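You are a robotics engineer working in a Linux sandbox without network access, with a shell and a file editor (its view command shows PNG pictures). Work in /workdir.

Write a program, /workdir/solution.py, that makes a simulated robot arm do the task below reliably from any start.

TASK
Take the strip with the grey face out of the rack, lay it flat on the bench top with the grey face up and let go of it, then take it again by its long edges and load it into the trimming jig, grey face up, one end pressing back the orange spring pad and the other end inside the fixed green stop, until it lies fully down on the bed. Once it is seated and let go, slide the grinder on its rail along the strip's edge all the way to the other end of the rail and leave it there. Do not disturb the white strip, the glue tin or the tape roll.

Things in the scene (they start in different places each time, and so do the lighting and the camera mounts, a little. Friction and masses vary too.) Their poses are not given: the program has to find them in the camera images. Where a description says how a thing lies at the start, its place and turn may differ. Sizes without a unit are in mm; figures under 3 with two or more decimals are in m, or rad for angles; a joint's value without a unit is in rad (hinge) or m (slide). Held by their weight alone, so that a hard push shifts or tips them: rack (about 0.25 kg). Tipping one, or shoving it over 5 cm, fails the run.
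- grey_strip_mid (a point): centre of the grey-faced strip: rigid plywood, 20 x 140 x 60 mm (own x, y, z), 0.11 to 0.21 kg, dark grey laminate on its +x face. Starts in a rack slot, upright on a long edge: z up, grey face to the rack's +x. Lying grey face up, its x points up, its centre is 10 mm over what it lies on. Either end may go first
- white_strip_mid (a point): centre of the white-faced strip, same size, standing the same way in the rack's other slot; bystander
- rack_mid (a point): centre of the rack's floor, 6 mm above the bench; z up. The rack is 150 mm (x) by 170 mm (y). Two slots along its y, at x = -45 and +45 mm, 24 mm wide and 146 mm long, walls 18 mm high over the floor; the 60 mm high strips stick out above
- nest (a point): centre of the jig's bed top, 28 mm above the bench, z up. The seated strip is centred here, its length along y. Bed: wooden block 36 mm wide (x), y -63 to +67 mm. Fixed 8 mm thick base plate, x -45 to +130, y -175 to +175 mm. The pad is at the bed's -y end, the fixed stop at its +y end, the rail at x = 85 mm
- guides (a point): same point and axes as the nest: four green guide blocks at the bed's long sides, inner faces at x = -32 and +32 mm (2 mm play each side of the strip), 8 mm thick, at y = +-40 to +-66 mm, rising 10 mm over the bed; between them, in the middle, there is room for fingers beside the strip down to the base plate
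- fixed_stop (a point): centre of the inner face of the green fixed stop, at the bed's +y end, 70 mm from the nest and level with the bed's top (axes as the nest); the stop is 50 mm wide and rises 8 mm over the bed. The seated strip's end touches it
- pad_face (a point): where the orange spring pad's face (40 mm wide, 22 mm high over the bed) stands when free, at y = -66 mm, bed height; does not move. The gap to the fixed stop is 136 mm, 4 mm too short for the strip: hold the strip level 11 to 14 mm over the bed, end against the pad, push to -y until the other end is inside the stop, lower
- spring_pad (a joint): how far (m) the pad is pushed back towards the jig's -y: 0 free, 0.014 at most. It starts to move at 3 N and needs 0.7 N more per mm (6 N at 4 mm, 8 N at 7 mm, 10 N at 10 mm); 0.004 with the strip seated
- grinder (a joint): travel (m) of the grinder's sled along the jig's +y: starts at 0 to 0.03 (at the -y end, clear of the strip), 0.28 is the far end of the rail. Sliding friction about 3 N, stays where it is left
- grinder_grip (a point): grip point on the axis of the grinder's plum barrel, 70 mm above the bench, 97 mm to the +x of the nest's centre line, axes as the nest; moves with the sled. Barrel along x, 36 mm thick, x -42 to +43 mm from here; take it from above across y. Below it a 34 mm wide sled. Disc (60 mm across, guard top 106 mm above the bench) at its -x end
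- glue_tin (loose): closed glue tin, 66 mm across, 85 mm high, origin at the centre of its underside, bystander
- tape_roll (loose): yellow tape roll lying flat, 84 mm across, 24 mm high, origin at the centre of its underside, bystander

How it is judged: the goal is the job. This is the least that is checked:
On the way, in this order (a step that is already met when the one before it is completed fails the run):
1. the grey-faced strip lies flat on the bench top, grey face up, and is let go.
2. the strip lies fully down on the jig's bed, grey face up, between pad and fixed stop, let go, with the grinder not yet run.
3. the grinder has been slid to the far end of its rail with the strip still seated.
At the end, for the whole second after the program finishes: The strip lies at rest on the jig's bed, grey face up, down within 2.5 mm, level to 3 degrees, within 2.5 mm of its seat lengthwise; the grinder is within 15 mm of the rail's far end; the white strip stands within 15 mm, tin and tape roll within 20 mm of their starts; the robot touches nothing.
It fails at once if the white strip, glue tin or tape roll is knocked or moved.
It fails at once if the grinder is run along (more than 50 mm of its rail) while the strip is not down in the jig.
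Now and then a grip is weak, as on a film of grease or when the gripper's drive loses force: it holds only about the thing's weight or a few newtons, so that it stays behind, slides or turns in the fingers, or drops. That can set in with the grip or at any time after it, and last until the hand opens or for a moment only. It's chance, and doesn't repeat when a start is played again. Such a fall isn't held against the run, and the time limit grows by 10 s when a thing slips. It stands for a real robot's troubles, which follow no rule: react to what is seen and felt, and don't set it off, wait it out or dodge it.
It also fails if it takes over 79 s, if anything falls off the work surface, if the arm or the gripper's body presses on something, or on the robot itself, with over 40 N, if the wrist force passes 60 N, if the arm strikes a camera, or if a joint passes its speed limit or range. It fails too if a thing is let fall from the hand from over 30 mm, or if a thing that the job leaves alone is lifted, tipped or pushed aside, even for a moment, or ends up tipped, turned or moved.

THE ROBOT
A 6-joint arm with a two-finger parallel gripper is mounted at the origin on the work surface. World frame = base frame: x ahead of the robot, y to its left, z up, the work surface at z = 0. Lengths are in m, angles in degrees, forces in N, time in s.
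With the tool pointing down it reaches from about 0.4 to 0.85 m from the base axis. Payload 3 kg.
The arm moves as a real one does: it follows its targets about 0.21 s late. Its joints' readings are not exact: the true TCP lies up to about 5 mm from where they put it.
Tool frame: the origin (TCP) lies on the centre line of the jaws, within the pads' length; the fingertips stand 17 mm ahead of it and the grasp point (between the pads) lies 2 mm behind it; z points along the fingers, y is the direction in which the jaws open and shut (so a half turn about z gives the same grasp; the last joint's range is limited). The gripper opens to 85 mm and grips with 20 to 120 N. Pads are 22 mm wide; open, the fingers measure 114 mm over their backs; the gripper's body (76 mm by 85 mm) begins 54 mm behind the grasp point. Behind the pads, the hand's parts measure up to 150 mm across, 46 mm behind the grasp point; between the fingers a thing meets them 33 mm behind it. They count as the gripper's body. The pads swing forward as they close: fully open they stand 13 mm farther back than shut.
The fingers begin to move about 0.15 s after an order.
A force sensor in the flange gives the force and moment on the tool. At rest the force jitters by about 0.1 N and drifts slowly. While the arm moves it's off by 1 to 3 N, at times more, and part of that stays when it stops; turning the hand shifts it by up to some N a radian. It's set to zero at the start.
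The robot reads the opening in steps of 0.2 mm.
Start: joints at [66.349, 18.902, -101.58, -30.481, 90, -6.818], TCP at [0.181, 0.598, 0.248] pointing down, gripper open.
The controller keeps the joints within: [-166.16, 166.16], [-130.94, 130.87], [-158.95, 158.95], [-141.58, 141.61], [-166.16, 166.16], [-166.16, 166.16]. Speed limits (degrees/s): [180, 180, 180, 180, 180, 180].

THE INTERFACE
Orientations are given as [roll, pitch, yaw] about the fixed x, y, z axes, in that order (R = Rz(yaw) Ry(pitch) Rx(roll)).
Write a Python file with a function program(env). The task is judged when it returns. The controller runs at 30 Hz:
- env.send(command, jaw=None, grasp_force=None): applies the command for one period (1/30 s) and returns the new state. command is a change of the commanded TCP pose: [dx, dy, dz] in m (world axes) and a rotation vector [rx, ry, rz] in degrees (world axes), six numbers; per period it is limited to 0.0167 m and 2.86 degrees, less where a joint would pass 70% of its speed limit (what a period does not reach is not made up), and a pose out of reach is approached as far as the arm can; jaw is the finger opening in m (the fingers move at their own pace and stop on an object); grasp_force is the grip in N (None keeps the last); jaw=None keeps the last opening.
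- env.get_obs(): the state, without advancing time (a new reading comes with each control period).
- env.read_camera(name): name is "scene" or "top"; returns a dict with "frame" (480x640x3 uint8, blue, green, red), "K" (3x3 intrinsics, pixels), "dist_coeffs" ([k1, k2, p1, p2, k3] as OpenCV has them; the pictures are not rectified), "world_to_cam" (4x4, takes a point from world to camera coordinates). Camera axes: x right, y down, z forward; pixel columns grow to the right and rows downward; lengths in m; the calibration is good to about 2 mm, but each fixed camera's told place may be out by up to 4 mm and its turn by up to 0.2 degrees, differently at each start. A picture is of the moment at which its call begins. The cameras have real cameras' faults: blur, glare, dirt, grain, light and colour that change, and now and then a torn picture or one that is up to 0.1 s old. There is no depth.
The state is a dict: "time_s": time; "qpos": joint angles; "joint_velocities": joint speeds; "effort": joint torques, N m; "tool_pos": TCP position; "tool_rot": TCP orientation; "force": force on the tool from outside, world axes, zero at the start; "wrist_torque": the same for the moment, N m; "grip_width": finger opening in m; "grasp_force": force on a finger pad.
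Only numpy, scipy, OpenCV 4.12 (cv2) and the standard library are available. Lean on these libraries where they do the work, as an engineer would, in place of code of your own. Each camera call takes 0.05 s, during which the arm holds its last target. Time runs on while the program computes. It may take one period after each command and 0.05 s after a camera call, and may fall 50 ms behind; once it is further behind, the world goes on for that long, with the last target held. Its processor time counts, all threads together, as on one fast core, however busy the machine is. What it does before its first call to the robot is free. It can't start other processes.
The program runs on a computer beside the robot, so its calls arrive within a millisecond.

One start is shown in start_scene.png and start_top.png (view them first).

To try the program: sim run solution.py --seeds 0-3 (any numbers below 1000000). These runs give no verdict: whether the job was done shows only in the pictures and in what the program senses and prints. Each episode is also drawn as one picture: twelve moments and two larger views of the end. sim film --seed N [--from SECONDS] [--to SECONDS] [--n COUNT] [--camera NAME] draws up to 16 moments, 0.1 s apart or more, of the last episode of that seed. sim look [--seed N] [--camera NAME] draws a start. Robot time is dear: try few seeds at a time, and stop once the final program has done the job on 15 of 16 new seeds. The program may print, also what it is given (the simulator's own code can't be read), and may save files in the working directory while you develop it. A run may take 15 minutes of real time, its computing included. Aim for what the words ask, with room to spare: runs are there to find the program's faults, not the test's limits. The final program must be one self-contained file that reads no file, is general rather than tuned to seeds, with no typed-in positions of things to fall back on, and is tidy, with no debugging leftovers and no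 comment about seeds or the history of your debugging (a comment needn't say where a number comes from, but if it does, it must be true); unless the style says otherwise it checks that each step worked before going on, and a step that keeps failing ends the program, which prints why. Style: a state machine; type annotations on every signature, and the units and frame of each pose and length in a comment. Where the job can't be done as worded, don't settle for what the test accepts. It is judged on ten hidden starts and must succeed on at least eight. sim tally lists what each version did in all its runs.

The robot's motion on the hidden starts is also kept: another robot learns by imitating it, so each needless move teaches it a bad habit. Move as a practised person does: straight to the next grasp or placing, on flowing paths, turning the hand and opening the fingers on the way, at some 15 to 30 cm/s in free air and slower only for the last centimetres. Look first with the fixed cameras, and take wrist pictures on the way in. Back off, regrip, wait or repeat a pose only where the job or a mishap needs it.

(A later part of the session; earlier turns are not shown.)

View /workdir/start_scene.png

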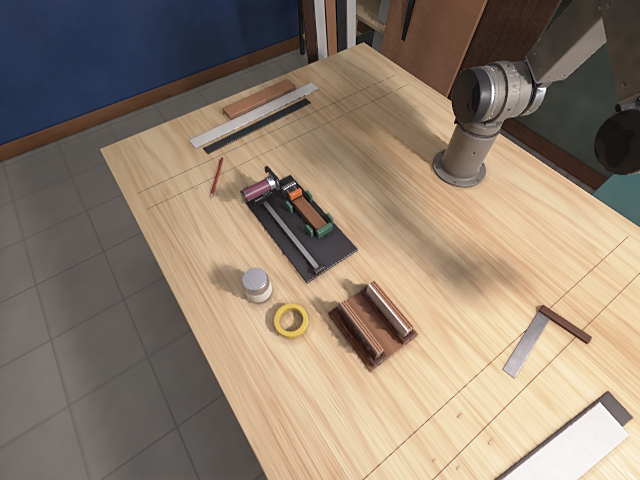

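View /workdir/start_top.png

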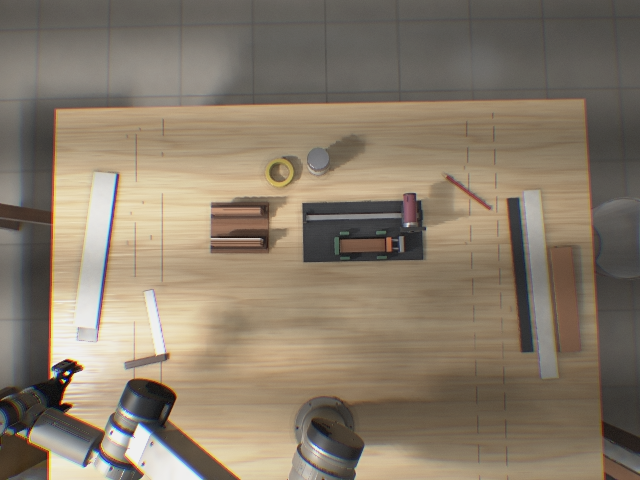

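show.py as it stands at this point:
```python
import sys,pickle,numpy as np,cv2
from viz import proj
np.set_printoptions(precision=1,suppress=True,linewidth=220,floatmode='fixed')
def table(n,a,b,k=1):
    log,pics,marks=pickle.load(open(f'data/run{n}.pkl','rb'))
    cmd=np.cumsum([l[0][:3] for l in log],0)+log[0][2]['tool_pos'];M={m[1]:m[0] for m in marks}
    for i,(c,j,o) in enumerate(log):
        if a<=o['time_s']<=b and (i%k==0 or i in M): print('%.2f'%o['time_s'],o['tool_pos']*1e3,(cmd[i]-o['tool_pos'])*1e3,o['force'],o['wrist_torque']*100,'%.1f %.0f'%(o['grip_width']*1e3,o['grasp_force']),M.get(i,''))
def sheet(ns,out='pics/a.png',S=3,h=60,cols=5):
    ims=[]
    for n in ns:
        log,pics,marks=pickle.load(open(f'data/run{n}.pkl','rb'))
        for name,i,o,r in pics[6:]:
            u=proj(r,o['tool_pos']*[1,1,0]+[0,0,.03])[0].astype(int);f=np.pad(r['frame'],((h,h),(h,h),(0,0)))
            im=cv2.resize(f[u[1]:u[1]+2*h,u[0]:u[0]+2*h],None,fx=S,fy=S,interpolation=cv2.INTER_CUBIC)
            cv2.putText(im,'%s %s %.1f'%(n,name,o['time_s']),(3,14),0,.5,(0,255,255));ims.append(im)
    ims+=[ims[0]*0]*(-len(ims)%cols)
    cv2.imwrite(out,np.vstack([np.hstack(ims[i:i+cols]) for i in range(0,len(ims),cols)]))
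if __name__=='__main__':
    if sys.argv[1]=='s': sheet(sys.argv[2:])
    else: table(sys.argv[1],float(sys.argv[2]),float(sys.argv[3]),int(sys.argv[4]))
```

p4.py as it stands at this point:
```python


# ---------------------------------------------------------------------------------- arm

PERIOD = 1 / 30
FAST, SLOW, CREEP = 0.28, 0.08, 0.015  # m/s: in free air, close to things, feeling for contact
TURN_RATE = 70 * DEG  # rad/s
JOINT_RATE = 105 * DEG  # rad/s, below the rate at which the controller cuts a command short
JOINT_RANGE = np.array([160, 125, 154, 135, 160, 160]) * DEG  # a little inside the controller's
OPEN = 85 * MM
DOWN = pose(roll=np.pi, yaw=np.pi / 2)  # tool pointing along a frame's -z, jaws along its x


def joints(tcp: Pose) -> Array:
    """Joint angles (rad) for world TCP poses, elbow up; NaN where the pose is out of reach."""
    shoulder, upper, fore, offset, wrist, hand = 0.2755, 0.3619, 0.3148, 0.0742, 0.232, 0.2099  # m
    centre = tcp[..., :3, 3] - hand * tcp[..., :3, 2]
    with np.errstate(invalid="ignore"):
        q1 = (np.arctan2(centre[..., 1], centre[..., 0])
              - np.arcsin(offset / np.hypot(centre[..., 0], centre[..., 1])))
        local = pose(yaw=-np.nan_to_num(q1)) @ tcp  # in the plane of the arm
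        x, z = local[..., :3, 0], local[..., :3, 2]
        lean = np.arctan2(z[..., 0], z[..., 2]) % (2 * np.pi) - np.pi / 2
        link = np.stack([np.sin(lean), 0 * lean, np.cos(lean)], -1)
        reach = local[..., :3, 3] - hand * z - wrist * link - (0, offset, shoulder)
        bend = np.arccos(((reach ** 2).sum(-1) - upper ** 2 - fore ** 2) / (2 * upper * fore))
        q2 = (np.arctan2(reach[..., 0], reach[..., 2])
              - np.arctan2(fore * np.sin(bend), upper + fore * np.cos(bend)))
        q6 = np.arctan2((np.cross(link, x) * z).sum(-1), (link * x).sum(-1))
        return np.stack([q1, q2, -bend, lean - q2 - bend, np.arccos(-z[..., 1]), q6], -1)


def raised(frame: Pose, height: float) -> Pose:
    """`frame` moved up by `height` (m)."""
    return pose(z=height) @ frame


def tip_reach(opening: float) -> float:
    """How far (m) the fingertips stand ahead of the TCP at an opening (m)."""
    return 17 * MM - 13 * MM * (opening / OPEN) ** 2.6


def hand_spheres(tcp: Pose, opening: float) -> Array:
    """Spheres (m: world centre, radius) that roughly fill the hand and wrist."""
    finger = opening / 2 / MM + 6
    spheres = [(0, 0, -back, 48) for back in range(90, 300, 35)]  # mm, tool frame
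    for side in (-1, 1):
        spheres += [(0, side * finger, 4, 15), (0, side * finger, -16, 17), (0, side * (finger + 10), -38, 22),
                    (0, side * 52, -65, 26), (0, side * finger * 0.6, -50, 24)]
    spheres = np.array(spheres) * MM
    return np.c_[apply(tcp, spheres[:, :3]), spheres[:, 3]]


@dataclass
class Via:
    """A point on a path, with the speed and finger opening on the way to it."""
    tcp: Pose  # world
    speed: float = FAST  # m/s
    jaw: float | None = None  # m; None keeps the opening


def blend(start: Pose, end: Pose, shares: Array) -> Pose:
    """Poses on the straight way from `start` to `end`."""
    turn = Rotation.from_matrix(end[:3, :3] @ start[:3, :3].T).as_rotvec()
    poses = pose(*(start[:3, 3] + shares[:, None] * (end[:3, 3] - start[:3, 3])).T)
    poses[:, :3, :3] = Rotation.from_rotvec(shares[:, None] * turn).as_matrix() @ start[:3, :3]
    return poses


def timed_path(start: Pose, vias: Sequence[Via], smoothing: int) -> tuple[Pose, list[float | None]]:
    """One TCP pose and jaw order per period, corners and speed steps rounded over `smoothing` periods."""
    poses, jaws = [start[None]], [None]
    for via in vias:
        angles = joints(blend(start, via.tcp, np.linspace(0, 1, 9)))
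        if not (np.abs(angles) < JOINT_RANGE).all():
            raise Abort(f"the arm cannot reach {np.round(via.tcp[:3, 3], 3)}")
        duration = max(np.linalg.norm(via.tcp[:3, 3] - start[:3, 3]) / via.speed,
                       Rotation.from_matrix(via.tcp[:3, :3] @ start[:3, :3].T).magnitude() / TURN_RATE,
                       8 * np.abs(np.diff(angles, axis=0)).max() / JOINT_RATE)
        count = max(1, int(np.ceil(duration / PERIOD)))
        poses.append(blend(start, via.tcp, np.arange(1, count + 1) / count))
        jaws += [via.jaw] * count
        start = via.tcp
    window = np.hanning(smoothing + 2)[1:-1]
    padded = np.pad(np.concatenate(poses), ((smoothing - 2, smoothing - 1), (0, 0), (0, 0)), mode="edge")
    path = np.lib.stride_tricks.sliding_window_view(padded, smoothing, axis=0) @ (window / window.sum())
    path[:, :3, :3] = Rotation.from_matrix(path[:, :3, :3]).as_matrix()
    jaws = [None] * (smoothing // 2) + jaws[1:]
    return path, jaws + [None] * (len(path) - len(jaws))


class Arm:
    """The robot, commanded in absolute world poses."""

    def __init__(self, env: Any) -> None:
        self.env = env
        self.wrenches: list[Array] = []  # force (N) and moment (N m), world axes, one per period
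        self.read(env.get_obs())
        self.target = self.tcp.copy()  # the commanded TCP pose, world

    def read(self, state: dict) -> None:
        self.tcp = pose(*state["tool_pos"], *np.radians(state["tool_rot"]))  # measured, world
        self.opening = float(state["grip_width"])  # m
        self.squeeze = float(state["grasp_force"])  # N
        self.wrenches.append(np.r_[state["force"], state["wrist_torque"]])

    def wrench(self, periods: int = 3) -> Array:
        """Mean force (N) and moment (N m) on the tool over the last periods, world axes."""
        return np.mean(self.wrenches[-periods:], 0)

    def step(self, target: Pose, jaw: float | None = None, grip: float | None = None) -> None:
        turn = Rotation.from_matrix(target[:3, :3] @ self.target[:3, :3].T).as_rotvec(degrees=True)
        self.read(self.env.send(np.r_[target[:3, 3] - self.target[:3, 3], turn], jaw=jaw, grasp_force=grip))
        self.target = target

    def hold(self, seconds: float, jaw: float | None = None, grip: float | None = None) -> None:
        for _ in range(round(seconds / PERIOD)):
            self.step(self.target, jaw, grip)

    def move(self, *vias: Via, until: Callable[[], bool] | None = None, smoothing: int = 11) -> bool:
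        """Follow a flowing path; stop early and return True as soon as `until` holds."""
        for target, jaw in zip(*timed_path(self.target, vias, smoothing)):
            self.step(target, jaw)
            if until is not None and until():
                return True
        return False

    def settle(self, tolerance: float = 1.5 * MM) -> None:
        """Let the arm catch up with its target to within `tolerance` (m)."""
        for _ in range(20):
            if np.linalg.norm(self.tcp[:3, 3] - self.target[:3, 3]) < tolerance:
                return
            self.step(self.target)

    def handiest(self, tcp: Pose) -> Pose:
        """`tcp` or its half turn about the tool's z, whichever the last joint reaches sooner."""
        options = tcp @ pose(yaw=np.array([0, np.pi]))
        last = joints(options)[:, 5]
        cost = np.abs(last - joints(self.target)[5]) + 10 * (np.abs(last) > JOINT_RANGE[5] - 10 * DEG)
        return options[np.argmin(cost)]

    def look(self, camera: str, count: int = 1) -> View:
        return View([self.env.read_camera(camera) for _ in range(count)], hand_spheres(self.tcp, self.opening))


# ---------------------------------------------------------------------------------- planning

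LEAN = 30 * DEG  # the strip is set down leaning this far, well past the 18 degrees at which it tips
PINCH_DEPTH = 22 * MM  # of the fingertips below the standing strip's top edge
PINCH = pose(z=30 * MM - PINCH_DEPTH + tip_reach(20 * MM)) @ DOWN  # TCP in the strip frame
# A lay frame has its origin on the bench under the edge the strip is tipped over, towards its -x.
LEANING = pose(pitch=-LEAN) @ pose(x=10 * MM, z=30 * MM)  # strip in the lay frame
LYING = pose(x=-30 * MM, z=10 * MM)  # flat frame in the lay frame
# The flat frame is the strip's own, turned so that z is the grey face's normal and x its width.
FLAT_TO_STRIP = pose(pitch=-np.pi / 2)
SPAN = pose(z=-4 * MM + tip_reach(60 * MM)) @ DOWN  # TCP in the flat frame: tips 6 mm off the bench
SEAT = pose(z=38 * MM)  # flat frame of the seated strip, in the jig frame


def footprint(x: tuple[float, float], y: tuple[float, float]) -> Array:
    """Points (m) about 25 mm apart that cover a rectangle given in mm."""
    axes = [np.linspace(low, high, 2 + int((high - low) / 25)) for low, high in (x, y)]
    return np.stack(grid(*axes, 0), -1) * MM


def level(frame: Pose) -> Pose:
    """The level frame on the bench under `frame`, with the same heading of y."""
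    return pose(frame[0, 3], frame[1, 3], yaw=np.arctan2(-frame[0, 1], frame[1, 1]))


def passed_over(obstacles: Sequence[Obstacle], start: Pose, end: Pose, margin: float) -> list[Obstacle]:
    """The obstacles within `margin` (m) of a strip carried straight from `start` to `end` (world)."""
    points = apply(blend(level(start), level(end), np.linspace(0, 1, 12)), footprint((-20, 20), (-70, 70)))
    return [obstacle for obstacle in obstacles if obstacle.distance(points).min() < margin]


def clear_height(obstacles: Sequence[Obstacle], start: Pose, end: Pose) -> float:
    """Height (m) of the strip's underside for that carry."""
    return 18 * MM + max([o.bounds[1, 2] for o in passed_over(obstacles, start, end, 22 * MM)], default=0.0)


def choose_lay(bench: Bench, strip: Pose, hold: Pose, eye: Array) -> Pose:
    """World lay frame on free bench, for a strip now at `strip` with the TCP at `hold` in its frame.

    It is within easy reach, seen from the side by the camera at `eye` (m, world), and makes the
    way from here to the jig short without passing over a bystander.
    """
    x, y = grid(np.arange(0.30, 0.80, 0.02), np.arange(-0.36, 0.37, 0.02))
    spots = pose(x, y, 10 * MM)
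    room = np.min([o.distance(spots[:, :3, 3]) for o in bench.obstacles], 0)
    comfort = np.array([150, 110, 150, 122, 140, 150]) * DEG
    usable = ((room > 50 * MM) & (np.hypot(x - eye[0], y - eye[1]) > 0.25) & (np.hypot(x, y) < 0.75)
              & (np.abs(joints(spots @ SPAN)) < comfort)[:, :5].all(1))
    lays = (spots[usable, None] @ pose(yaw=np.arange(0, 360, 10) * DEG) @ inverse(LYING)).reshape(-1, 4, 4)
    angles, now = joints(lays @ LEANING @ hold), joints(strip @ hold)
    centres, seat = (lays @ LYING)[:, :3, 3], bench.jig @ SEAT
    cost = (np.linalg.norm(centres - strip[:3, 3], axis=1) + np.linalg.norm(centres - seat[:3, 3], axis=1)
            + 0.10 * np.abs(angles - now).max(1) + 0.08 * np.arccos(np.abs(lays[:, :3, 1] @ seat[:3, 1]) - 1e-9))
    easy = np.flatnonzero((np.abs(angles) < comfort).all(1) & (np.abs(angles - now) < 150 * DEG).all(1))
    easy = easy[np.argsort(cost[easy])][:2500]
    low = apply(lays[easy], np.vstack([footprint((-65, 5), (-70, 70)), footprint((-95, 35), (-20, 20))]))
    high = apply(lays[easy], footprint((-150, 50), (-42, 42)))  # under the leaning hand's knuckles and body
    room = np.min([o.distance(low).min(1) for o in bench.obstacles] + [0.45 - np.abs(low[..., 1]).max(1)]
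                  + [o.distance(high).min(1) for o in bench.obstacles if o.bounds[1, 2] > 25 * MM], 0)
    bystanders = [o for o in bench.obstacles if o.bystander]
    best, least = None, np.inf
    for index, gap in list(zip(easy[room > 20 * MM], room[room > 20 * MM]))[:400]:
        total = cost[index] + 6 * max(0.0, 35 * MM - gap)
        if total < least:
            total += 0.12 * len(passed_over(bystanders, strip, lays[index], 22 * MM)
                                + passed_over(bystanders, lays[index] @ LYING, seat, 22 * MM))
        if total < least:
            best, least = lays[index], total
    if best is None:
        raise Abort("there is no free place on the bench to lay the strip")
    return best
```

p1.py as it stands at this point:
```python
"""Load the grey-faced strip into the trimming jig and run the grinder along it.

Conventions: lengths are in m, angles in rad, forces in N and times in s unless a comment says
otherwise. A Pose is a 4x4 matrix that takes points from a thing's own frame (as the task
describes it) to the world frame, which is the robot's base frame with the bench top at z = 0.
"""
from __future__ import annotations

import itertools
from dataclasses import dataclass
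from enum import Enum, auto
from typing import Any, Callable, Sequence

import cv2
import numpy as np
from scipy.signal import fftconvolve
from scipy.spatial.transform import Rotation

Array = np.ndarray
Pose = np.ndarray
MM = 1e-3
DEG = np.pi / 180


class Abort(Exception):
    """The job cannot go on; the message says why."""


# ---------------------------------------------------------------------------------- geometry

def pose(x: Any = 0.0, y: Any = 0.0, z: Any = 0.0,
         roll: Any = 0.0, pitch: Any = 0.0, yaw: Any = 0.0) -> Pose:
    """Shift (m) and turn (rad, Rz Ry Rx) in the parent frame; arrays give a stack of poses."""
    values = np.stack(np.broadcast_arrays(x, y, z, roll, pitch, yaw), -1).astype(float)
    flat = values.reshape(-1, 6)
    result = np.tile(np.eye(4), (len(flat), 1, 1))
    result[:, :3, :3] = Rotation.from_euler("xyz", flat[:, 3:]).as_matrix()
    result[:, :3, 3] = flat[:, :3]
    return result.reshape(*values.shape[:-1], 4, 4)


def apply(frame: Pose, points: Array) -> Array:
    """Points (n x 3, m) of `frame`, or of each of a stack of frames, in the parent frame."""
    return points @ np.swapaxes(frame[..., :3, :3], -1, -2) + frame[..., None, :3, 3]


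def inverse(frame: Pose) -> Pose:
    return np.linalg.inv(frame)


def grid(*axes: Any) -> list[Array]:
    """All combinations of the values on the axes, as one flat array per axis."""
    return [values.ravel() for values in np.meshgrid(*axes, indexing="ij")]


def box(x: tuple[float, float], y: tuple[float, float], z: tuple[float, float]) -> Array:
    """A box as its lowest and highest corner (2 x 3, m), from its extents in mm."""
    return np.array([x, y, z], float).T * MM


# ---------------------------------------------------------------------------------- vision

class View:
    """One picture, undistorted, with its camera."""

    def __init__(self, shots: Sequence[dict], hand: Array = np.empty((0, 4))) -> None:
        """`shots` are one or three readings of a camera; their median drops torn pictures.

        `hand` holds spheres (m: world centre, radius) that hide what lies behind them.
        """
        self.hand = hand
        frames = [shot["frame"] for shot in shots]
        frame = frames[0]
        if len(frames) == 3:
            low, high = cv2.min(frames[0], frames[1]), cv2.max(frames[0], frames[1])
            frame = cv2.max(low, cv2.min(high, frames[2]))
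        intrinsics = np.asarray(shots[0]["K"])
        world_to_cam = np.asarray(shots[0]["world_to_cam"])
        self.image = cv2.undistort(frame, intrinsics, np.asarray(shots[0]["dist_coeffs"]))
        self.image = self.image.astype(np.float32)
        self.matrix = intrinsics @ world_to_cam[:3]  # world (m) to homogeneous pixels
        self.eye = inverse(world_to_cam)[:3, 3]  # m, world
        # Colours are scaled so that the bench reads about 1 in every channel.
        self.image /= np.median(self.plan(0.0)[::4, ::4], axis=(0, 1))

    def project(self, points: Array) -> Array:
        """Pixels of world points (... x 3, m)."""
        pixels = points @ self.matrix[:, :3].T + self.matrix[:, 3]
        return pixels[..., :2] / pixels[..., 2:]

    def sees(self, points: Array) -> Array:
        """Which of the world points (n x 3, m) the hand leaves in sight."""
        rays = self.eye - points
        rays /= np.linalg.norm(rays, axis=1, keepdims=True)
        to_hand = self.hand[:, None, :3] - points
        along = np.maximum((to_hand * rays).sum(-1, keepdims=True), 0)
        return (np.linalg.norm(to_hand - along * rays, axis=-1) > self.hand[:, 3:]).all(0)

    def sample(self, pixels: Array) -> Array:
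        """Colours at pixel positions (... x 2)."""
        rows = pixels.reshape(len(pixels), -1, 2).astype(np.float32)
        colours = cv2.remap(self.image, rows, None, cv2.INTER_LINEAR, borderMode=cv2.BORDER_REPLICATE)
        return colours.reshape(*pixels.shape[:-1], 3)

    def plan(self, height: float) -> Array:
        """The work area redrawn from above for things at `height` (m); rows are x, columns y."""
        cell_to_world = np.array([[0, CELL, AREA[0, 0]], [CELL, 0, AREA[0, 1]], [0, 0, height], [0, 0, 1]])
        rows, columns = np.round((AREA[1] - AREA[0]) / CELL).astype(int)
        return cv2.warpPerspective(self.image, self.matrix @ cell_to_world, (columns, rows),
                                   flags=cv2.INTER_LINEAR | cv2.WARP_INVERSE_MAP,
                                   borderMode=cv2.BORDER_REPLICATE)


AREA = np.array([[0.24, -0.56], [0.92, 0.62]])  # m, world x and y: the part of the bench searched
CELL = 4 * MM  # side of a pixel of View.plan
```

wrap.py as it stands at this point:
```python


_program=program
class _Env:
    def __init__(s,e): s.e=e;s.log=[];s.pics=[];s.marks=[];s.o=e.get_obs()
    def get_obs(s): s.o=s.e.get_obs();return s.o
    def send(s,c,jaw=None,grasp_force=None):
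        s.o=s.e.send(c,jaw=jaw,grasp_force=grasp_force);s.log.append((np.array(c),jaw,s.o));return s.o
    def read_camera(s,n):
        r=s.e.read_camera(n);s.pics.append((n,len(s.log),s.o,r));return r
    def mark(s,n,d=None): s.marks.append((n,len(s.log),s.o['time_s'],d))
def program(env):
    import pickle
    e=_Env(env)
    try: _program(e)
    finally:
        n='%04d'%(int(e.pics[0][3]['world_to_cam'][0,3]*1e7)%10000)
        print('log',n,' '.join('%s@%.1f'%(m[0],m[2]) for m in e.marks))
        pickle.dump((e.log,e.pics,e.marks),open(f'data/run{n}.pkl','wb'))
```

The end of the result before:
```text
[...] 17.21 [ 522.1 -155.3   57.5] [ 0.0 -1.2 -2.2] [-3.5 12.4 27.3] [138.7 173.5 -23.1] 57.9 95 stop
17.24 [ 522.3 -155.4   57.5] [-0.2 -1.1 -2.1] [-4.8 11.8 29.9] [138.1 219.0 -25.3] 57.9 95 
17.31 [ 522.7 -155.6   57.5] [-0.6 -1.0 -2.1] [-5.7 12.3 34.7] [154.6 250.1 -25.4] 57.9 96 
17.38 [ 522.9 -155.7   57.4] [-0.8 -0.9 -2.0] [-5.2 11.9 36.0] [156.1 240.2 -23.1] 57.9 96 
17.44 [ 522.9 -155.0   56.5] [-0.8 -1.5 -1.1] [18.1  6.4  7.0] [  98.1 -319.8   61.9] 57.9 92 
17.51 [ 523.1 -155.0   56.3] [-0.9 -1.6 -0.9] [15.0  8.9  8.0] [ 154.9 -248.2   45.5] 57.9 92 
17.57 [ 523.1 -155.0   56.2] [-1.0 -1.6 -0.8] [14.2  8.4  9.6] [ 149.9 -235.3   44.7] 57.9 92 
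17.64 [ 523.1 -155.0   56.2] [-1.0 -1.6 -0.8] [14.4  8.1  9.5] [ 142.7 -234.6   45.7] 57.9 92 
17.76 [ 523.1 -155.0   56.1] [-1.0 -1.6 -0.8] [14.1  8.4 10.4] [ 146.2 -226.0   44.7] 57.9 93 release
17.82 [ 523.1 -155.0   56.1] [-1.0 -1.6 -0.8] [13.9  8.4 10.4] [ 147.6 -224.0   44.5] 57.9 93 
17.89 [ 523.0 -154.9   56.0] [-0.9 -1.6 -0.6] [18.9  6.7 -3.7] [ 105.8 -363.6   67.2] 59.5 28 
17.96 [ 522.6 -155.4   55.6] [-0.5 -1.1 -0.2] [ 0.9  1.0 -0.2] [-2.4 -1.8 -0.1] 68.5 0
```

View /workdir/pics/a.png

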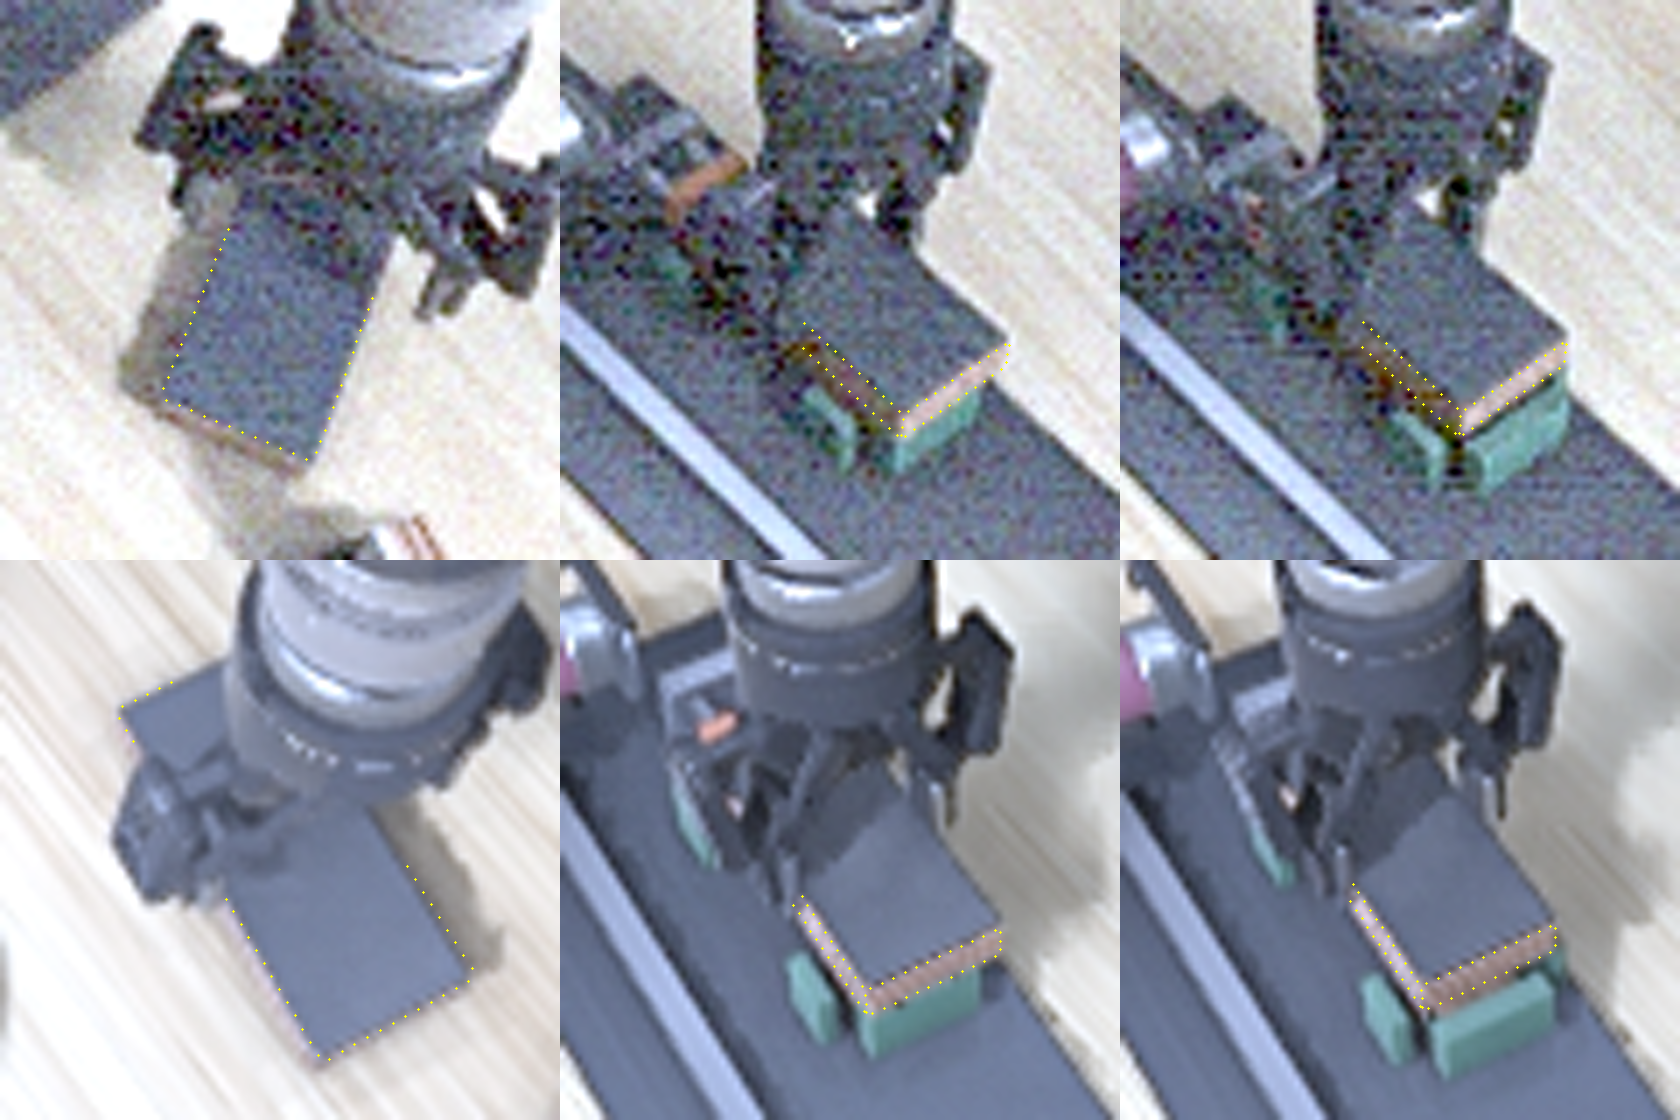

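```bash
cd /workdir; python3 show.py 4700 11 15.4 6; python3 - <<'E'
s=open('p4.py').read()
a=s.index("def timed_path");b=s.index("class Arm")
s=s[:a]+'''def timed_path(start: Pose, vias: Sequence[Via], smoothing: int) -> tuple[Pose, list[float | None]]:
    """One TCP pose and jaw order per period, corners and speed steps rounded over `smoothing` periods."""
    poses, jaws, clock = [start[None]], [None] * (smoothing // 2), 0.0  # clock in periods
    for via in vias:
        angles = joints(blend(start, via.tcp, np.linspace(0, 1, 9)))
        if not (np.abs(angles) < JOINT_RANGE).all():
            raise Abort(f"the arm cannot reach {np.round(via.tcp[:3, 3], 3)}")
        duration = max(np.linalg.norm(via.tcp[:3, 3] - start[:3, 3]) / via.speed,
                       turn_between(start, via.tcp) / TURN_RATE,
                       8 * np.abs(np.diff(angles, axis=0)).max() / JOINT_RATE) / PERIOD
        ticks = np.arange(int(clock) + 1, int(clock + duration) + 1)
        if len(ticks):
            poses.append(blend(start, via.tcp, (ticks - clock) / duration))
        jaws += [via.jaw] * len(ticks)
        start, clock = via.tcp, clock + duration
    window = np.hanning(smoothing + 2)[1:-1]
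    padded = np.pad(np.concatenate([*poses, start[None]]), ((smoothing - 2, smoothing - 1), (0, 0), (0, 0)), "edge")
    path = np.lib.stride_tricks.sliding_window_view(padded, smoothing, axis=0) @ (window / window.sum())
    path[:, :3, :3] = Rotation.from_matrix(path[:, :3, :3]).as_matrix()
    return path, jaws + [vias[-1].jaw] * (len(path) - len(jaws))


'''+s[b:]
s=s.replace('''def blend(''','''def turn_between(first: Pose, second: Pose) -> float:
    """Angle (rad) between two poses."""
    return float(np.arccos(np.clip((np.sum(first[:3, :3] * second[:3, :3]) - 1) / 2, -1, 1)))


def blend(''')
a=s.index("    def handiest");b=s.index("    def look")
s=s[:a]+'''    def stop(self, away: Array = np.zeros(3)) -> None:
        """Call back the target, which runs ahead of the arm, to where the arm is plus `away` (m, world)."""
        target = self.target.copy()
        target[:3, 3] = self.tcp[:3, 3] + away
        while np.linalg.norm(target[:3, 3] - self.target[:3, 3]) > 15 * MM:
            share = 15 * MM / np.linalg.norm(target[:3, 3] - self.target[:3, 3])
            self.step(blend(self.target, target, np.array([share]))[0])
        self.step(target)

    def handiest(self, *tcps: Pose) -> Pose:
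        """No turn or a half turn about the tool's z: whichever makes the world poses handier to run through."""
        def cost(turn: Pose) -> float:
            last = joints(np.stack([self.target, *tcps @ turn]))[:, 5]
            awkward = np.abs(last[1:]).max() > JOINT_RANGE[5] - 5 * DEG or abs(last[1] - last[0]) > np.pi
            return turn_between(self.target, tcps[0] @ turn) + 10 * awkward

        return min(pose(), pose(yaw=np.pi), key=cost)

'''+s[b:]
s=s.replace("*tcps @ turn]","*(tcp @ turn for tcp in tcps)]")
a=s.index("def passed_over");b=s.index("def choose_lay")
s=s[:a]+'''SHARES = np.linspace(0, 1, 11)  # the points along a carry at which its clearance is worked out


def passes(obstacles: Sequence[Obstacle], start: Pose, end: Pose) -> Array:
    """Whether a strip carried straight from `start` to `end` (world) passes each obstacle, at each share."""
    points = apply(blend(level(start), level(end), SHARES), footprint((-30, 30), (-70, 70)))
    return np.array([o.distance(points).min(1) < (20 if o.bystander else 8) * MM for o in obstacles])


def carry(obstacles: Sequence[Obstacle], start: Pose, end: Pose, hold: Pose,
          underside: tuple[float, float]) -> list[Via]:
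    """A low arc that takes the strip from `start` to above `end` (world), the TCP at `hold` in its frame.

    `underside` is the height (m) of the strip's lowest edge at `start` and at `end`.
    """
    tops = np.array([o.bounds[1, 2] for o in obstacles])
    need = maximum_filter1d((passes(obstacles, start, end) * tops[:, None]).max(0), 3) + 16 * MM
    need[1:-2] = np.maximum(need[1:-2], 32 * MM)
    need[0] = max(need[0], underside[0] + 12 * MM)
    apart = np.abs(SHARES[:, None] - SHARES) * np.linalg.norm(end[:2, 3] - start[:2, 3])
    need = (need - 0.7 * apart).max(1)
    need = np.minimum(np.maximum.accumulate(need), np.maximum.accumulate(need[::-1])[::-1])
    lifts = need - np.interp(SHARES, (0, 1), underside)
    return [Via(raised(tcp, lift), FAST if share else 0.15)
            for tcp, lift, share in zip(blend(start @ hold, end @ hold, SHARES), lifts, SHARES)]


'''+s[b:]
s=s.replace('''len(passed_over(bystanders, strip, lays[index], 22 * MM)
                                + passed_over(bystanders, lays[index] @ LYING, seat, 22 * MM))''','''(passes(bystanders, strip, lays[index]).any()
                             + 1.0 * passes(bystanders, lays[index] @ LYING, seat).any())''')
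s=s.replace("[:400]","[:150]")
open('p4.py','w').write(s)
s=open('p1.py').read()
s=s.replace("from scipy.signal","from scipy.ndimage import maximum_filter1d\nfrom scipy.signal")
open('p1.py','w').write(s)
E
cat > p5.py <<'E'


# ---------------------------------------------------------------------------------- the job

WARM = RED - BLUE
LAMINATE = box((-30, 30), (-70, 70), (7, 10))  # flat frame
PLYWOOD = box((-30, 30), (-70, 70), (-10, 7))
PINCH_FORCE, SPAN_FORCE = 25.0, 70.0  # N
SENSOR = 178 * MM  # the force sensor stands this far behind the TCP
PAD_FACE = -66 * MM  # jig y
RAIL_END = 140 * MM  # jig y of the grinder at the far end of its travel
UP = np.array([0.0, 0.0, 1.0])


def plywood_sides(view: View, flat: Pose) -> list[Part]:
    """The strip's plywood edges that face the camera, in the flat frame at world pose `flat`."""
    eye = apply(inverse(flat), view.eye[None])[0]
    sides = []
    for axis in (0, 1):
        side = PLYWOOD.copy()
        side[:, axis] = PLYWOOD[int(eye[axis] > 0), axis]
        sides.append((side, 1.5 * WARM + 0.5 * RED))
    return sides


class State(Enum):
    PICK = auto()  # pinch the standing strip
    LAY = auto()  # carry it out and lay it down grey face up
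    TAKE = auto()  # take the lying strip by its long edges
    LOAD = auto()  # carry it to the jig and seat it
    GRIND = auto()  # slide the grinder along
    FIND = auto()  # after a mishap: stand back and see where the strip is
    DONE = auto()


class Mishap(Exception):
    """A step did not work; the strip has to be looked for."""


class Job:
    """The state machine. Each state's method does its step, checks it and returns the next state."""

    def __init__(self, env: Any) -> None:
        self.arm = Arm(env)
        self.start_views = (self.arm.look("top", 3), self.arm.look("scene", 3))
        self.bench = Bench(*self.start_views)
        self.strip = self.bench.rack @ pose(x=self.bench.slot, z=36 * MM)  # standing strip, world
        self.flat = pose()  # flat frame of the lying strip, world
        self.hold = pose()  # TCP in the frame (strip or flat) of the strip in hand
        self.lay = pose()  # lay frame, world
        self.jig = self.bench.jig  # world; corrected to the arm's own readings once it has been felt
        self.laid = False

    def run(self) -> None:
        steps = {State.PICK: self.pick, State.LAY: self.lay_down, State.TAKE: self.take,
                 State.LOAD: self.load, State.GRIND: self.grind, State.FIND: self.find}
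        state, mishaps = State.PICK, 0
        while state is not State.DONE:
            try:
                state = steps[state]()
            except Mishap as mishap:
                mishaps += 1
                if mishaps > 4:
                    raise Abort(f"too many mishaps, the last being that {mishap}") from mishap
                print(f"{state.name}: {mishap}")
                state = State.FIND

    # ------------------------------------------------------------------ gripping and feeling

    def close(self, width: float, force: float) -> None:
        """Shut the fingers on something `width` (m) across with `force` (N)."""
        arm = self.arm
        for _ in range(30):
            arm.step(arm.target, 0.0, force)
            if arm.squeeze > 0.6 * force:
                break
        if abs(arm.opening - width) > 4 * MM:
            raise Mishap("the fingers did not close on the strip")

    def move_holding(self, width: float, *vias: Via) -> None:
        """Move with the strip, `width` (m) across, in hand."""
        if self.arm.move(*vias, until=lambda: self.arm.opening < width - 5 * MM):
            raise Mishap("the strip slipped out of the fingers")

    def feel(self, direction: Array, distance: float, speed: float, force: float) -> bool:
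        """Go up to `distance` (m) along a world direction; stop and return True on meeting `force` (N)."""
        arm, start = self.arm, self.arm.target
        for travel in np.arange(speed * PERIOD, distance + 0.25 * speed, speed * PERIOD):
            arm.step(pose(*(min(travel, distance) * direction)) @ start)
            if -arm.jolt()[:3] @ direction > force:
                arm.stop(-0.3 * MM * direction)
                return True
        return False

    # ------------------------------------------------------------------ states

    def pick(self) -> State:
        arm = self.arm
        self.hold = PINCH @ arm.handiest(self.strip @ PINCH)
        self.lay = choose_lay(self.bench, self.strip, self.hold, self.start_views[1].eye)
        grasp = self.strip @ self.hold
        arm.move(Via(raised(grasp, 65 * MM), FAST, 44 * MM), Via(raised(grasp, 15 * MM), 0.16), Via(grasp, SLOW))
        arm.settle()
        self.centre_on_strip()
        self.close(20 * MM, PINCH_FORCE)
        return State.LAY

    def centre_on_strip(self) -> None:
        """Half close the fingers and give way to the one that touches, so as not to drag the rack."""
        arm = self.arm
        across, along = self.strip[:3, 0], self.strip[:3, 1]
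        free = arm.wrench(4)
        for order in np.maximum(np.arange(42, 15, -2), 27) * MM:
            arm.step(arm.target, order, PINCH_FORCE)
            push = -(arm.wrench(2) - free)[3:] @ along / SENSOR  # N along `across`
            if abs(push) > 0.2:
                shift = np.sign(push) * np.clip((arm.opening - 20 * MM) / 2, 0, 8 * MM)
                self.strip = pose(*(shift * across)) @ self.strip
                arm.step(self.strip @ self.hold, arm.opening)
                arm.hold(0.2)
                return

    def lay_down(self) -> State:
        arm = self.arm
        leaning = self.lay @ LEANING
        vias = carry(self.bench.obstacles, self.strip, leaning, self.hold, (self.strip[2, 3] - 30 * MM, 0.0))
        self.move_holding(20 * MM, *vias, Via(raised(leaning @ self.hold, 5 * MM), SLOW))
        arm.settle(2.5 * MM)
        self.feel(-UP, 9 * MM, CREEP, 4.0)
        self.lower_on_finger()
        self.flat = self.lay @ LYING
        hover = raised(self.flat @ SPAN, 28 * MM)
        arm.move(Via(pose(*(-7 * MM * self.lay[:3, 0] + 4 * MM * UP)) @ arm.target, SLOW),
                 Via(hover @ arm.handiest(hover), 0.15))
        self.check_lying()
        self.laid = True
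        return State.TAKE

    def lower_on_finger(self) -> None:
        """Open the leaning hand and draw the lower finger away, so that the strip rides down on it."""
        arm, start = self.arm, self.arm.target
        axes = (self.lay @ LEANING)[:3, :3]
        for tick in range(1, 28):
            share = min(tick / 20, 1.0)
            jaw = 20 * MM + (OPEN - 20 * MM) * tick / 27
            ahead = tip_reach(20 * MM) - tip_reach(min(jaw + 5 * MM, OPEN))  # the pads swing back as they open
            target = pose(*(axes @ (-21 * MM * share, 0, -ahead))) @ start
            if tick > 12 and arm.jolt()[2] > 6.0:  # the fingertip has met the bench
                start = raised(start, arm.tcp[2, 3] - target[2, 3] + 1 * MM)
                continue
            arm.step(target, jaw)

    def check_lying(self) -> None:
        """See that the grey face lies where it should, and correct its pose."""
        offset = self.bench.jigs[1][:3, 3] - self.bench.jig[:3, 3]  # m, the scene camera's own error
        parts = [(LAMINATE, -RED - 0.5 * WARM)]
        for _ in range(2):
            view, guess = self.arm.look("scene"), pose(*offset) @ self.flat
            guess, _ = search([view], parts, guess, shifts_within(15 * MM, 5 * MM, 8 * DEG, 4 * DEG))
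            seen, contrast = fit_outline(view, parts, guess)
            self.arm.env.mark('lying', (inverse(self.flat) @ pose(*-offset) @ seen, contrast))
            if contrast > 0.28:
                seen = pose(*-offset) @ seen
                agrees = np.linalg.norm(seen[:3, 3] - self.flat[:3, 3]) < 8 * MM
                self.flat = mean_pose([seen, self.flat]) if agrees else seen
                return
        raise Mishap("the strip is not lying grey face up where it was laid")

    def take(self) -> State:
        arm = self.arm
        self.hold = SPAN @ arm.handiest(self.flat @ SPAN)
        grasp = self.flat @ self.hold
        arm.move(Via(grasp, SLOW, OPEN))
        arm.settle(3 * MM)
        self.close(60 * MM, SPAN_FORCE)
        self.hold[2, 3] += arm.tcp[2, 3] - grasp[2, 3]
        return State.LOAD

    def load(self) -> State:
        arm = self.arm
        ready = self.jig @ SEAT @ pose(y=15 * MM, z=15 * MM)
        ready = ready @ pose(yaw=0 if np.allclose(arm.handiest(ready @ self.hold), np.eye(4)) else np.pi)
        vias = carry(self.bench.obstacles, self.flat, ready, self.hold, (self.flat[2, 3] - 10 * MM, 43 * MM))
        self.move_holding(60 * MM, *vias, Via(ready @ self.hold, SLOW))
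        arm.settle(2 * MM)
        self.align(ready)
        free = arm.wrench(4)
        self.press_pad(free)
        self.lower_onto_bed(free)
        arm.hold(0.3, 74 * MM)
        return State.GRIND

    def align(self, ready: Pose) -> None:
        """Measure the held strip against the jig in one camera, which cancels the camera's and arm's errors."""
        arm = self.arm
        before = arm.tcp
        view = arm.look("scene", 3)
        arm.read(arm.env.get_obs())
        tcp = mean_pose([before, arm.tcp])
        guess = self.bench.jigs[1] @ pose(*(inverse(self.jig) @ tcp @ inverse(self.hold))[:3, 3])
        parts = plywood_sides(view, guess)
        rough, _ = search([view], parts, guess, shifts_within(15 * MM, 3 * MM, 0, DEG))
        seen, contrast = fit_outline(view, parts, rough, np.array([1, 1, 0, 0, 0, 0]) * MM)
        error = (inverse(guess) @ seen)[:3, 3]
        arm.env.mark('align', (error, contrast))
        if contrast > 0.15:
            self.jig = self.jig @ pose(*-error)

    def in_jig(self) -> Array:
        """Where (m, jig frame) the centre of the held strip is, by the arm's readings."""
        return (inverse(self.jig) @ self.arm.tcp @ inverse(self.hold))[:3, 3]

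    def steer(self, along: float, down: float) -> None:
        """One period's move at speeds (m/s) along the jig's -y and down, keeping to its centre line."""
        arm = self.arm
        aim = (inverse(self.jig) @ arm.target @ inverse(self.hold))[0, 3]
        across = -0.25 * (aim + np.clip(self.in_jig()[0], -1 * MM, 1 * MM))
        arm.step(pose(*(self.jig[:3, :3] @ (across, -along * PERIOD, -down * PERIOD))) @ arm.target)

    def press_pad(self, free: Array) -> None:
        """Push the pad back some 7 mm, judged by its force above the wrench `free`."""
        arm = self.arm
        for _ in range(120):
            push = (arm.wrench(2) - free)[3:] @ self.jig[:3, 0] / (SENSOR + 8 * MM)  # N
            _, y, z = self.in_jig()
            if push > 7.0:
                if y > 2 * MM:
                    raise Mishap("the strip ran into something short of the pad")
                return
            if y < -20 * MM or arm.opening < 55 * MM:
                break
            self.steer(min(0.03, 0.003 * (9.5 - push)) if y < 10 * MM else 0.04, 0.003 * (z > 51 * MM))
        raise Mishap("the strip slid in the fingers instead of pressing the pad back")

    def lower_onto_bed(self, free: Array) -> None:
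        arm = self.arm
        for _ in range(4):
            while arm.jolt()[2] < 6.0:
                if self.in_jig()[2] < 33 * MM or arm.opening < 55 * MM:
                    raise Mishap("the strip was not felt to reach the bed")
                self.steer(0.0, 0.011)
            height, jolt = self.in_jig()[2] - SEAT[2, 3], arm.jolt()
            arm.stop(0.4 * MM * UP)
            arm.env.mark('contact', (self.in_jig(), jolt))
            if height < 4 * MM:
                return
            arm.hold(0.1)
            force, moment = (arm.wrench(3) - free).reshape(2, 3) @ self.jig[:3, :3]
            side = -(moment[1] + (SENSOR + 15 * MM) * force[0]) / max(force[2], 1.0)
            arm.env.mark('side', (side, force, moment))
            self.jig = self.jig @ pose(x=-np.sign(side) * 2.5 * MM)
            arm.step(raised(arm.target, 1.5 * MM))
            arm.hold(0.1)
            for _ in range(9):
                self.steer(0.0, 0.0)
        raise Mishap("the strip does not go in between the guides")

    def grind(self) -> State:
        arm = self.arm
        along = self.jig[:3, 1]
        jig = self.jig
        grip, end = (jig @ pose(y=y) @ GRINDER_GRIP @ pose(yaw=np.pi / 2) @ DOWN
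                     for y in (self.bench.grinder, RAIL_END - 7 * MM))
        turn = arm.handiest(grip, end)
        grip, end = grip @ turn, end @ turn
        arm.move(Via(raised(arm.target, 75 * MM), 0.2), Via(raised(grip, 60 * MM), FAST, 58 * MM))
        arm.look('scene', 1)
        arm.move(Via(raised(grip, 12 * MM), 0.16), Via(grip, SLOW))
        arm.hold(0.2, 38 * MM, 20.0)
        arm.move(Via(end, 0.2))
        arm.settle(3 * MM)
        hit = self.feel(along, 20 * MM, CREEP, 5.0)
        arm.env.mark('railend', (hit, (inverse(jig) @ arm.tcp)[:3, 3]))
        arm.hold(0.15, 58 * MM)
        arm.move(Via(raised(arm.target, 70 * MM), 0.2))
        arm.settle(5 * MM)
        arm.look('scene', 1); arm.look('top', 1)
        return State.DONE

    def find(self) -> State:
        raise Abort('find')


def program(env: Any) -> None:
    cv2.setNumThreads(1)
    try:
        Job(env).run()
    except Abort as reason:
        print(f"Stopped: {reason}.")
E
python3 - <<'E'
s=open('p4.py').read()
s=s.replace('''    def step(self''','''    def jolt(self) -> Array:
        """The latest wrench less that of a moment before, which is free of the sensor's drift."""
        return self.wrenches[-1] - np.mean(self.wrenches[-8:][:4], 0)

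    def step(self''')
open('p4.py','w').write(s)
E
cat > wrap.py <<'E'


_program=program
np.set_printoptions(precision=2,suppress=True,linewidth=200)
class _Env:
    def __init__(s,e): s.e=e;s.log=[];s.pics=[];s.marks=[];s.o=e.get_obs();s.hook=None
    def get_obs(s): s.o=s.e.get_obs();return s.o
    def send(s,c,jaw=None,grasp_force=None):
        if s.hook: c,jaw,grasp_force=s.hook(s,c,jaw,grasp_force)
        s.o=s.e.send(c,jaw=jaw,grasp_force=grasp_force);s.log.append((np.array(c),jaw,s.o));return s.o
    def read_camera(s,n):
        r=s.e.read_camera(n);s.pics.append((n,len(s.log),s.o,r));return r
    def mark(s,n,d=None):
        s.marks.append((n,len(s.log),s.o['time_s'],d))
        def f(x):
            if isinstance(x,np.ndarray) and x.shape==(4,4): return np.r_[x[:3,3]*1e3,Rotation.from_matrix(x[:3,:3]).as_euler('xyz',degrees=True)].round(1)
            if isinstance(x,np.ndarray) and np.abs(x).max()<.3 and len(x)==3: return (x*1e3).round(1)
            return round(float(x),4) if isinstance(x,(float,np.floating)) else x
        if isinstance(d,tuple): print(' %.1f'%s.o['time_s'],n,*map(f,d))
def _trace(name):
    g=getattr(Job,name)
    def h(self,*a,**k):
        _E.mark(name,{k:v for k,v in self.__dict__.items() if isinstance(v,np.ndarray)}|{'jigs':self.bench.jigs,'grinder':self.bench.grinder});return g(self,*a,**k)
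    setattr(Job,name,h)
for _n in [n for n in Job.__dict__ if n[0]!='_' and n not in('run','steer','in_jig','move_holding')]: _trace(_n)
def program(env):
    import pickle
    global _E
    e=_E=_Env(env)
    if '_setup' in globals(): _setup(e)
    try: _program(e)
    finally:
        n='%04d'%(int(e.pics[0][3]['world_to_cam'][0,3]*1e7)%10000)
        print('log',n,' '.join('%s@%.1f'%(m[0],m[2]) for m in e.marks if isinstance(m[3],dict)))
        pickle.dump((e.log,e.pics,e.marks),open(f'data/run{n}.pkl','wb'))
E
cat > probe.py <<'E'

_low=Job.lower_onto_bed
def _probe(self,free):
    _low(self,free);arm=self.arm;c=arm.target.copy();arm.move(Via(raised(c,.004),.02));arm.hold(.3);out=[]
    for s in(1,-1):
        arm.hold(.2)
        for i in range(70):
            arm.step(pose(*(s*self.jig[:3,0]*.005/30))@arm.target)
            if abs(arm.jolt()[3:]@self.jig[:3,1])>.9 and i>8:break
        out.append(self.in_jig()[0]*1e3);arm.stop();arm.move(Via(raised(c,.004),.02))
    arm.env.mark('probe',(out[0],out[1],np.mean(out)))
    self.feel(-UP,.008,.01,6)
Job.lower_onto_bed=_probe
E
cat p1.py p2.py p3.py p4.py p5.py probe.py wrap.py > dev.py; sim run dev.py --seeds 0-3
```

```text
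11.11 [580.1 200.2  18.8] [-0.1 -0.2 -1.1] [0.9 1.0 0.3] [ 0.4 -0.5 -0.6] 85.0 0 close2
11.18 [580.1 200.2  18.6] [-0.1 -0.2 -0.9] [0.8 0.6 0.2] [ 0.4 -0.9 -0.7] 85.0 0 
11.38 [580.1 200.2  18.4] [-0.1 -0.2 -0.7] [1.3 0.6 0.3] [ 0.1 -0.7 -1.4] 65.8 0 
11.57 [580.9 200.4  19.1] [-0.9 -0.4 -1.4] [2.0 0.0 4.0] [-4.8 -7.9 -1.2] 58.1 86 
11.66 [580.9 200.4  19.1] [-0.9 -0.4 -1.3] [1.0 0.1 0.6] [-4.6  3.1  0.2] 58.1 86 lift2
11.82 [580.8 200.4  19.1] [-0.8 -0.4  5.9] [ 0.6  0.1 -1.7] [ 0.0  0.2 -1.3] 58.6 61 
12.03 [581.6 200.6  27.2] [-1.6 -0.6 25.2] [ 1.6  0.0 -2.7] [ 0.1  0.5 -0.4] 58.8 59 
12.22 [583.1 200.9  53.9] [-3.1 -0.9 28.3] [ 0.1  1.4 -0.7] [0.2 0.8 0.7] 58.8 59 
12.43 [582.7 200.8  82.5] [-2.7 -0.8 29.4] [ 0.6  0.2 -1.0] [ 0.2 -1.2 -0.7] 58.8 59 
12.62 [579.0 200.0 108.8] [-0.3 -8.0 28.5] [ 0.3  1.6 -2.2] [ 7.3  4.6 -0.4] 58.8 59 
12.82 [580.7 187.2 135.2] [ -9.7 -41.8   6.5] [1.6 2.3 0.2] [10.4 -8.3 -1.3] 58.8 59 
13.03 [572.1 144.4 140.1] [-10.2 -53.5   1.6] [-0.5  1.9 -1.6] [ 2.9  2.7 -0.5] 58.8 59 
13.22 [563.6  91.7 141.2] [-10.7 -55.4   0.5] [ 2.6  1.0 -1.3] [ 1.2 -1.9 -1.3] 58.8 59 
13.43 [554.7  37.4 141.4] [-10.8 -55.7   0.4] [ 1.4  0.5 -2.7] [ 1.0 -0.6 -0.9] 58.8 59 
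13.62 [545.7 -17.1 141.4] [-10.9 -55.8   0.3] [ 1.7  0.9 -1.6] [-0.4 -0.9 -1.7] 58.8 59 
13.82 [536.7 -71.5 141.4] [-10.2 -51.7  -0.9] [ 2.2  1.0 -3.5] [-1.6 -1.8 -0.4] 58.8 59 
14.03 [ 529.7 -117.4  142.6] [ -5.4 -19.1 -14.1] [ 0.3 -0.2 -1.7] [-8.3  2.8  0.4] 58.8 59 
14.22 [ 526.1 -133.5  130.7] [ -1.7  -3.0 -18.1] [0.7 0.7 0.0] [-1.9 -0.5 -1.2] 58.8 59 
14.43 [ 524.9 -136.0  114.0] [ -0.6  -0.6 -17.2] [ 1.5  0.9 -1.7] [ 0.1 -0.6 -0.6] 58.8 59 
14.62 [ 524.6 -136.3   97.7] [ -0.3  -0.3 -16.8] [ 1.2  1.5 -1.1] [ 1.3 -1.4 -1.1] 58.8 59 
14.82 [ 524.6 -136.3   81.7] [ -0.3  -0.2 -16.1] [ 1.3  0.6 -0.9] [ 1.1 -0.9 -0.9] 58.8 59 
15.03 [ 524.4 -136.3   67.4] [-0.1 -0.2 -7.7] [ 1.2 -0.1 -1.6] [ 0.5 -0.9 -1.7] 58.8 59 
15.22 [ 524.4 -136.3   61.5] [-0.1 -0.2 -1.8] [ 1.0  0.9 -1.8] [-0.2 -1.3 -0.8] 58.8 59 
15.39 [ 524.4 -136.3   60.6] [-0.2 -0.8 -0.9] [ 1.0  0.8 -1.5] [ 0.3 -0.8 -0.9] 58.8 59 push
seed 0: ran (26.67 s, 0.35 s of it while the program computed)
  peaks (forces smoothed over 0.04 s; joint_speed as a share of its limit): {'wrist_N': 22.09, 'joint_speed': 0.52}
  printed:
     8.5 lying [-1.2  3.3  0.   0.   0.   0.8] 0.4331
     12.0 align [-5.4 -0.4  0. ] 0.3884
     14.1 contact [-0.6 -6.7 37.5] [-4.13  2.91  8.8   0.23  0.52 -0.2 ]
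     17.9 probe -0.1906 -3.4951 -1.8428
     24.3 railend True [ 97.  139.1  70.5]
    log 6424 pick@0.0 centre_on_strip@3.5 close@4.2 lay_down@4.4 feel@6.2 lower_on_finger@6.8 check_lying@8.5 take@8.5 close@9.4 load@9.7 align@11.8 press_pad@12.0 lower_onto_bed@12.8 feel@17.9 grind@18.6 feel@23.6
seed 1: ran (5.92 s, 0.36 s of it while the program computed)
  peaks (forces smoothed over 0.04 s; joint_speed as a share of its limit): {'wrist_N': 2.08, 'joint_speed': 0.31}
  printed:
    LAY: the strip slipped out of the fingers
    Stopped: find.
    log 4700 pick@0.0 centre_on_strip@3.3 close@3.8 lay_down@4.0 find@4.6
seed 2: ran (27.22 s, 0.17 s of it while the program computed)
  peaks (forces smoothed over 0.04 s; joint_speed as a share of its limit): {'wrist_N': 25.11, 'joint_speed': 0.39}
  printed:
     7.7 lying [ 0.6 -1.6  0.   0.   0.   1.4] 0.5174
     11.3 align [2.  4.9 0. ] 0.3961
     13.5 contact [-0.1 -4.7 37.9] [-4.08  1.83  8.62  0.18  0.57 -0.2 ]
     18.2 probe 2.7696 -1.0722 0.8487
     24.8 railend True [ 97.  142.2  70.6]
    log 9501 pick@0.0 centre_on_strip@3.0 close@3.4 lay_down@3.7 feel@5.4 lower_on_finger@6.0 check_lying@7.7 take@7.7 close@8.6 load@8.9 align@11.2 press_pad@11.3 lower_onto_bed@12.2 feel@18.2 grind@19.0 feel@23.9
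seed 3: ran (27.81 s, 0.59 s of it while the program computed)
  peaks (forces smoothed over 0.04 s; joint_speed as a share of its limit): {'wrist_N': 21.93, 'joint_speed': 0.55}
  printed:
     10.0 lying [2.1 2.9 0.  0.  0.  0.6] 0.669
     13.5 align [-1.6  0.1  0. ] 0.4496
     15.5 contact [-0.3 -5.9 39. ] [-5.13  1.41 11.84  0.25  0.86 -0.12]
     18.7 probe -0.0812 0.1069 0.0128
     25.5 railend True [ 97.1 141.   70.7]
    log 0851 pick@0.0 centre_on_strip@3.9 close@4.4 lay_down@4.6 feel@7.6 lower_on_finger@8.2 check_lying@10.0 take@10.0 close@10.8 load@11.2 align@13.3 press_pad@13.5 lower_onto_bed@14.2 feel@18.7 grind@19.8 feel@24.7
seed 0 drawn, picture: /workdir/pics/film_39_0.png
seed 1 drawn, picture: /workdir/pics/film_39_1.png
seed 2 drawn, picture: /workdir/pics/film_39_2.png
seed 3 drawn, picture: /workdir/pics/film_39_3.png
4 run
```

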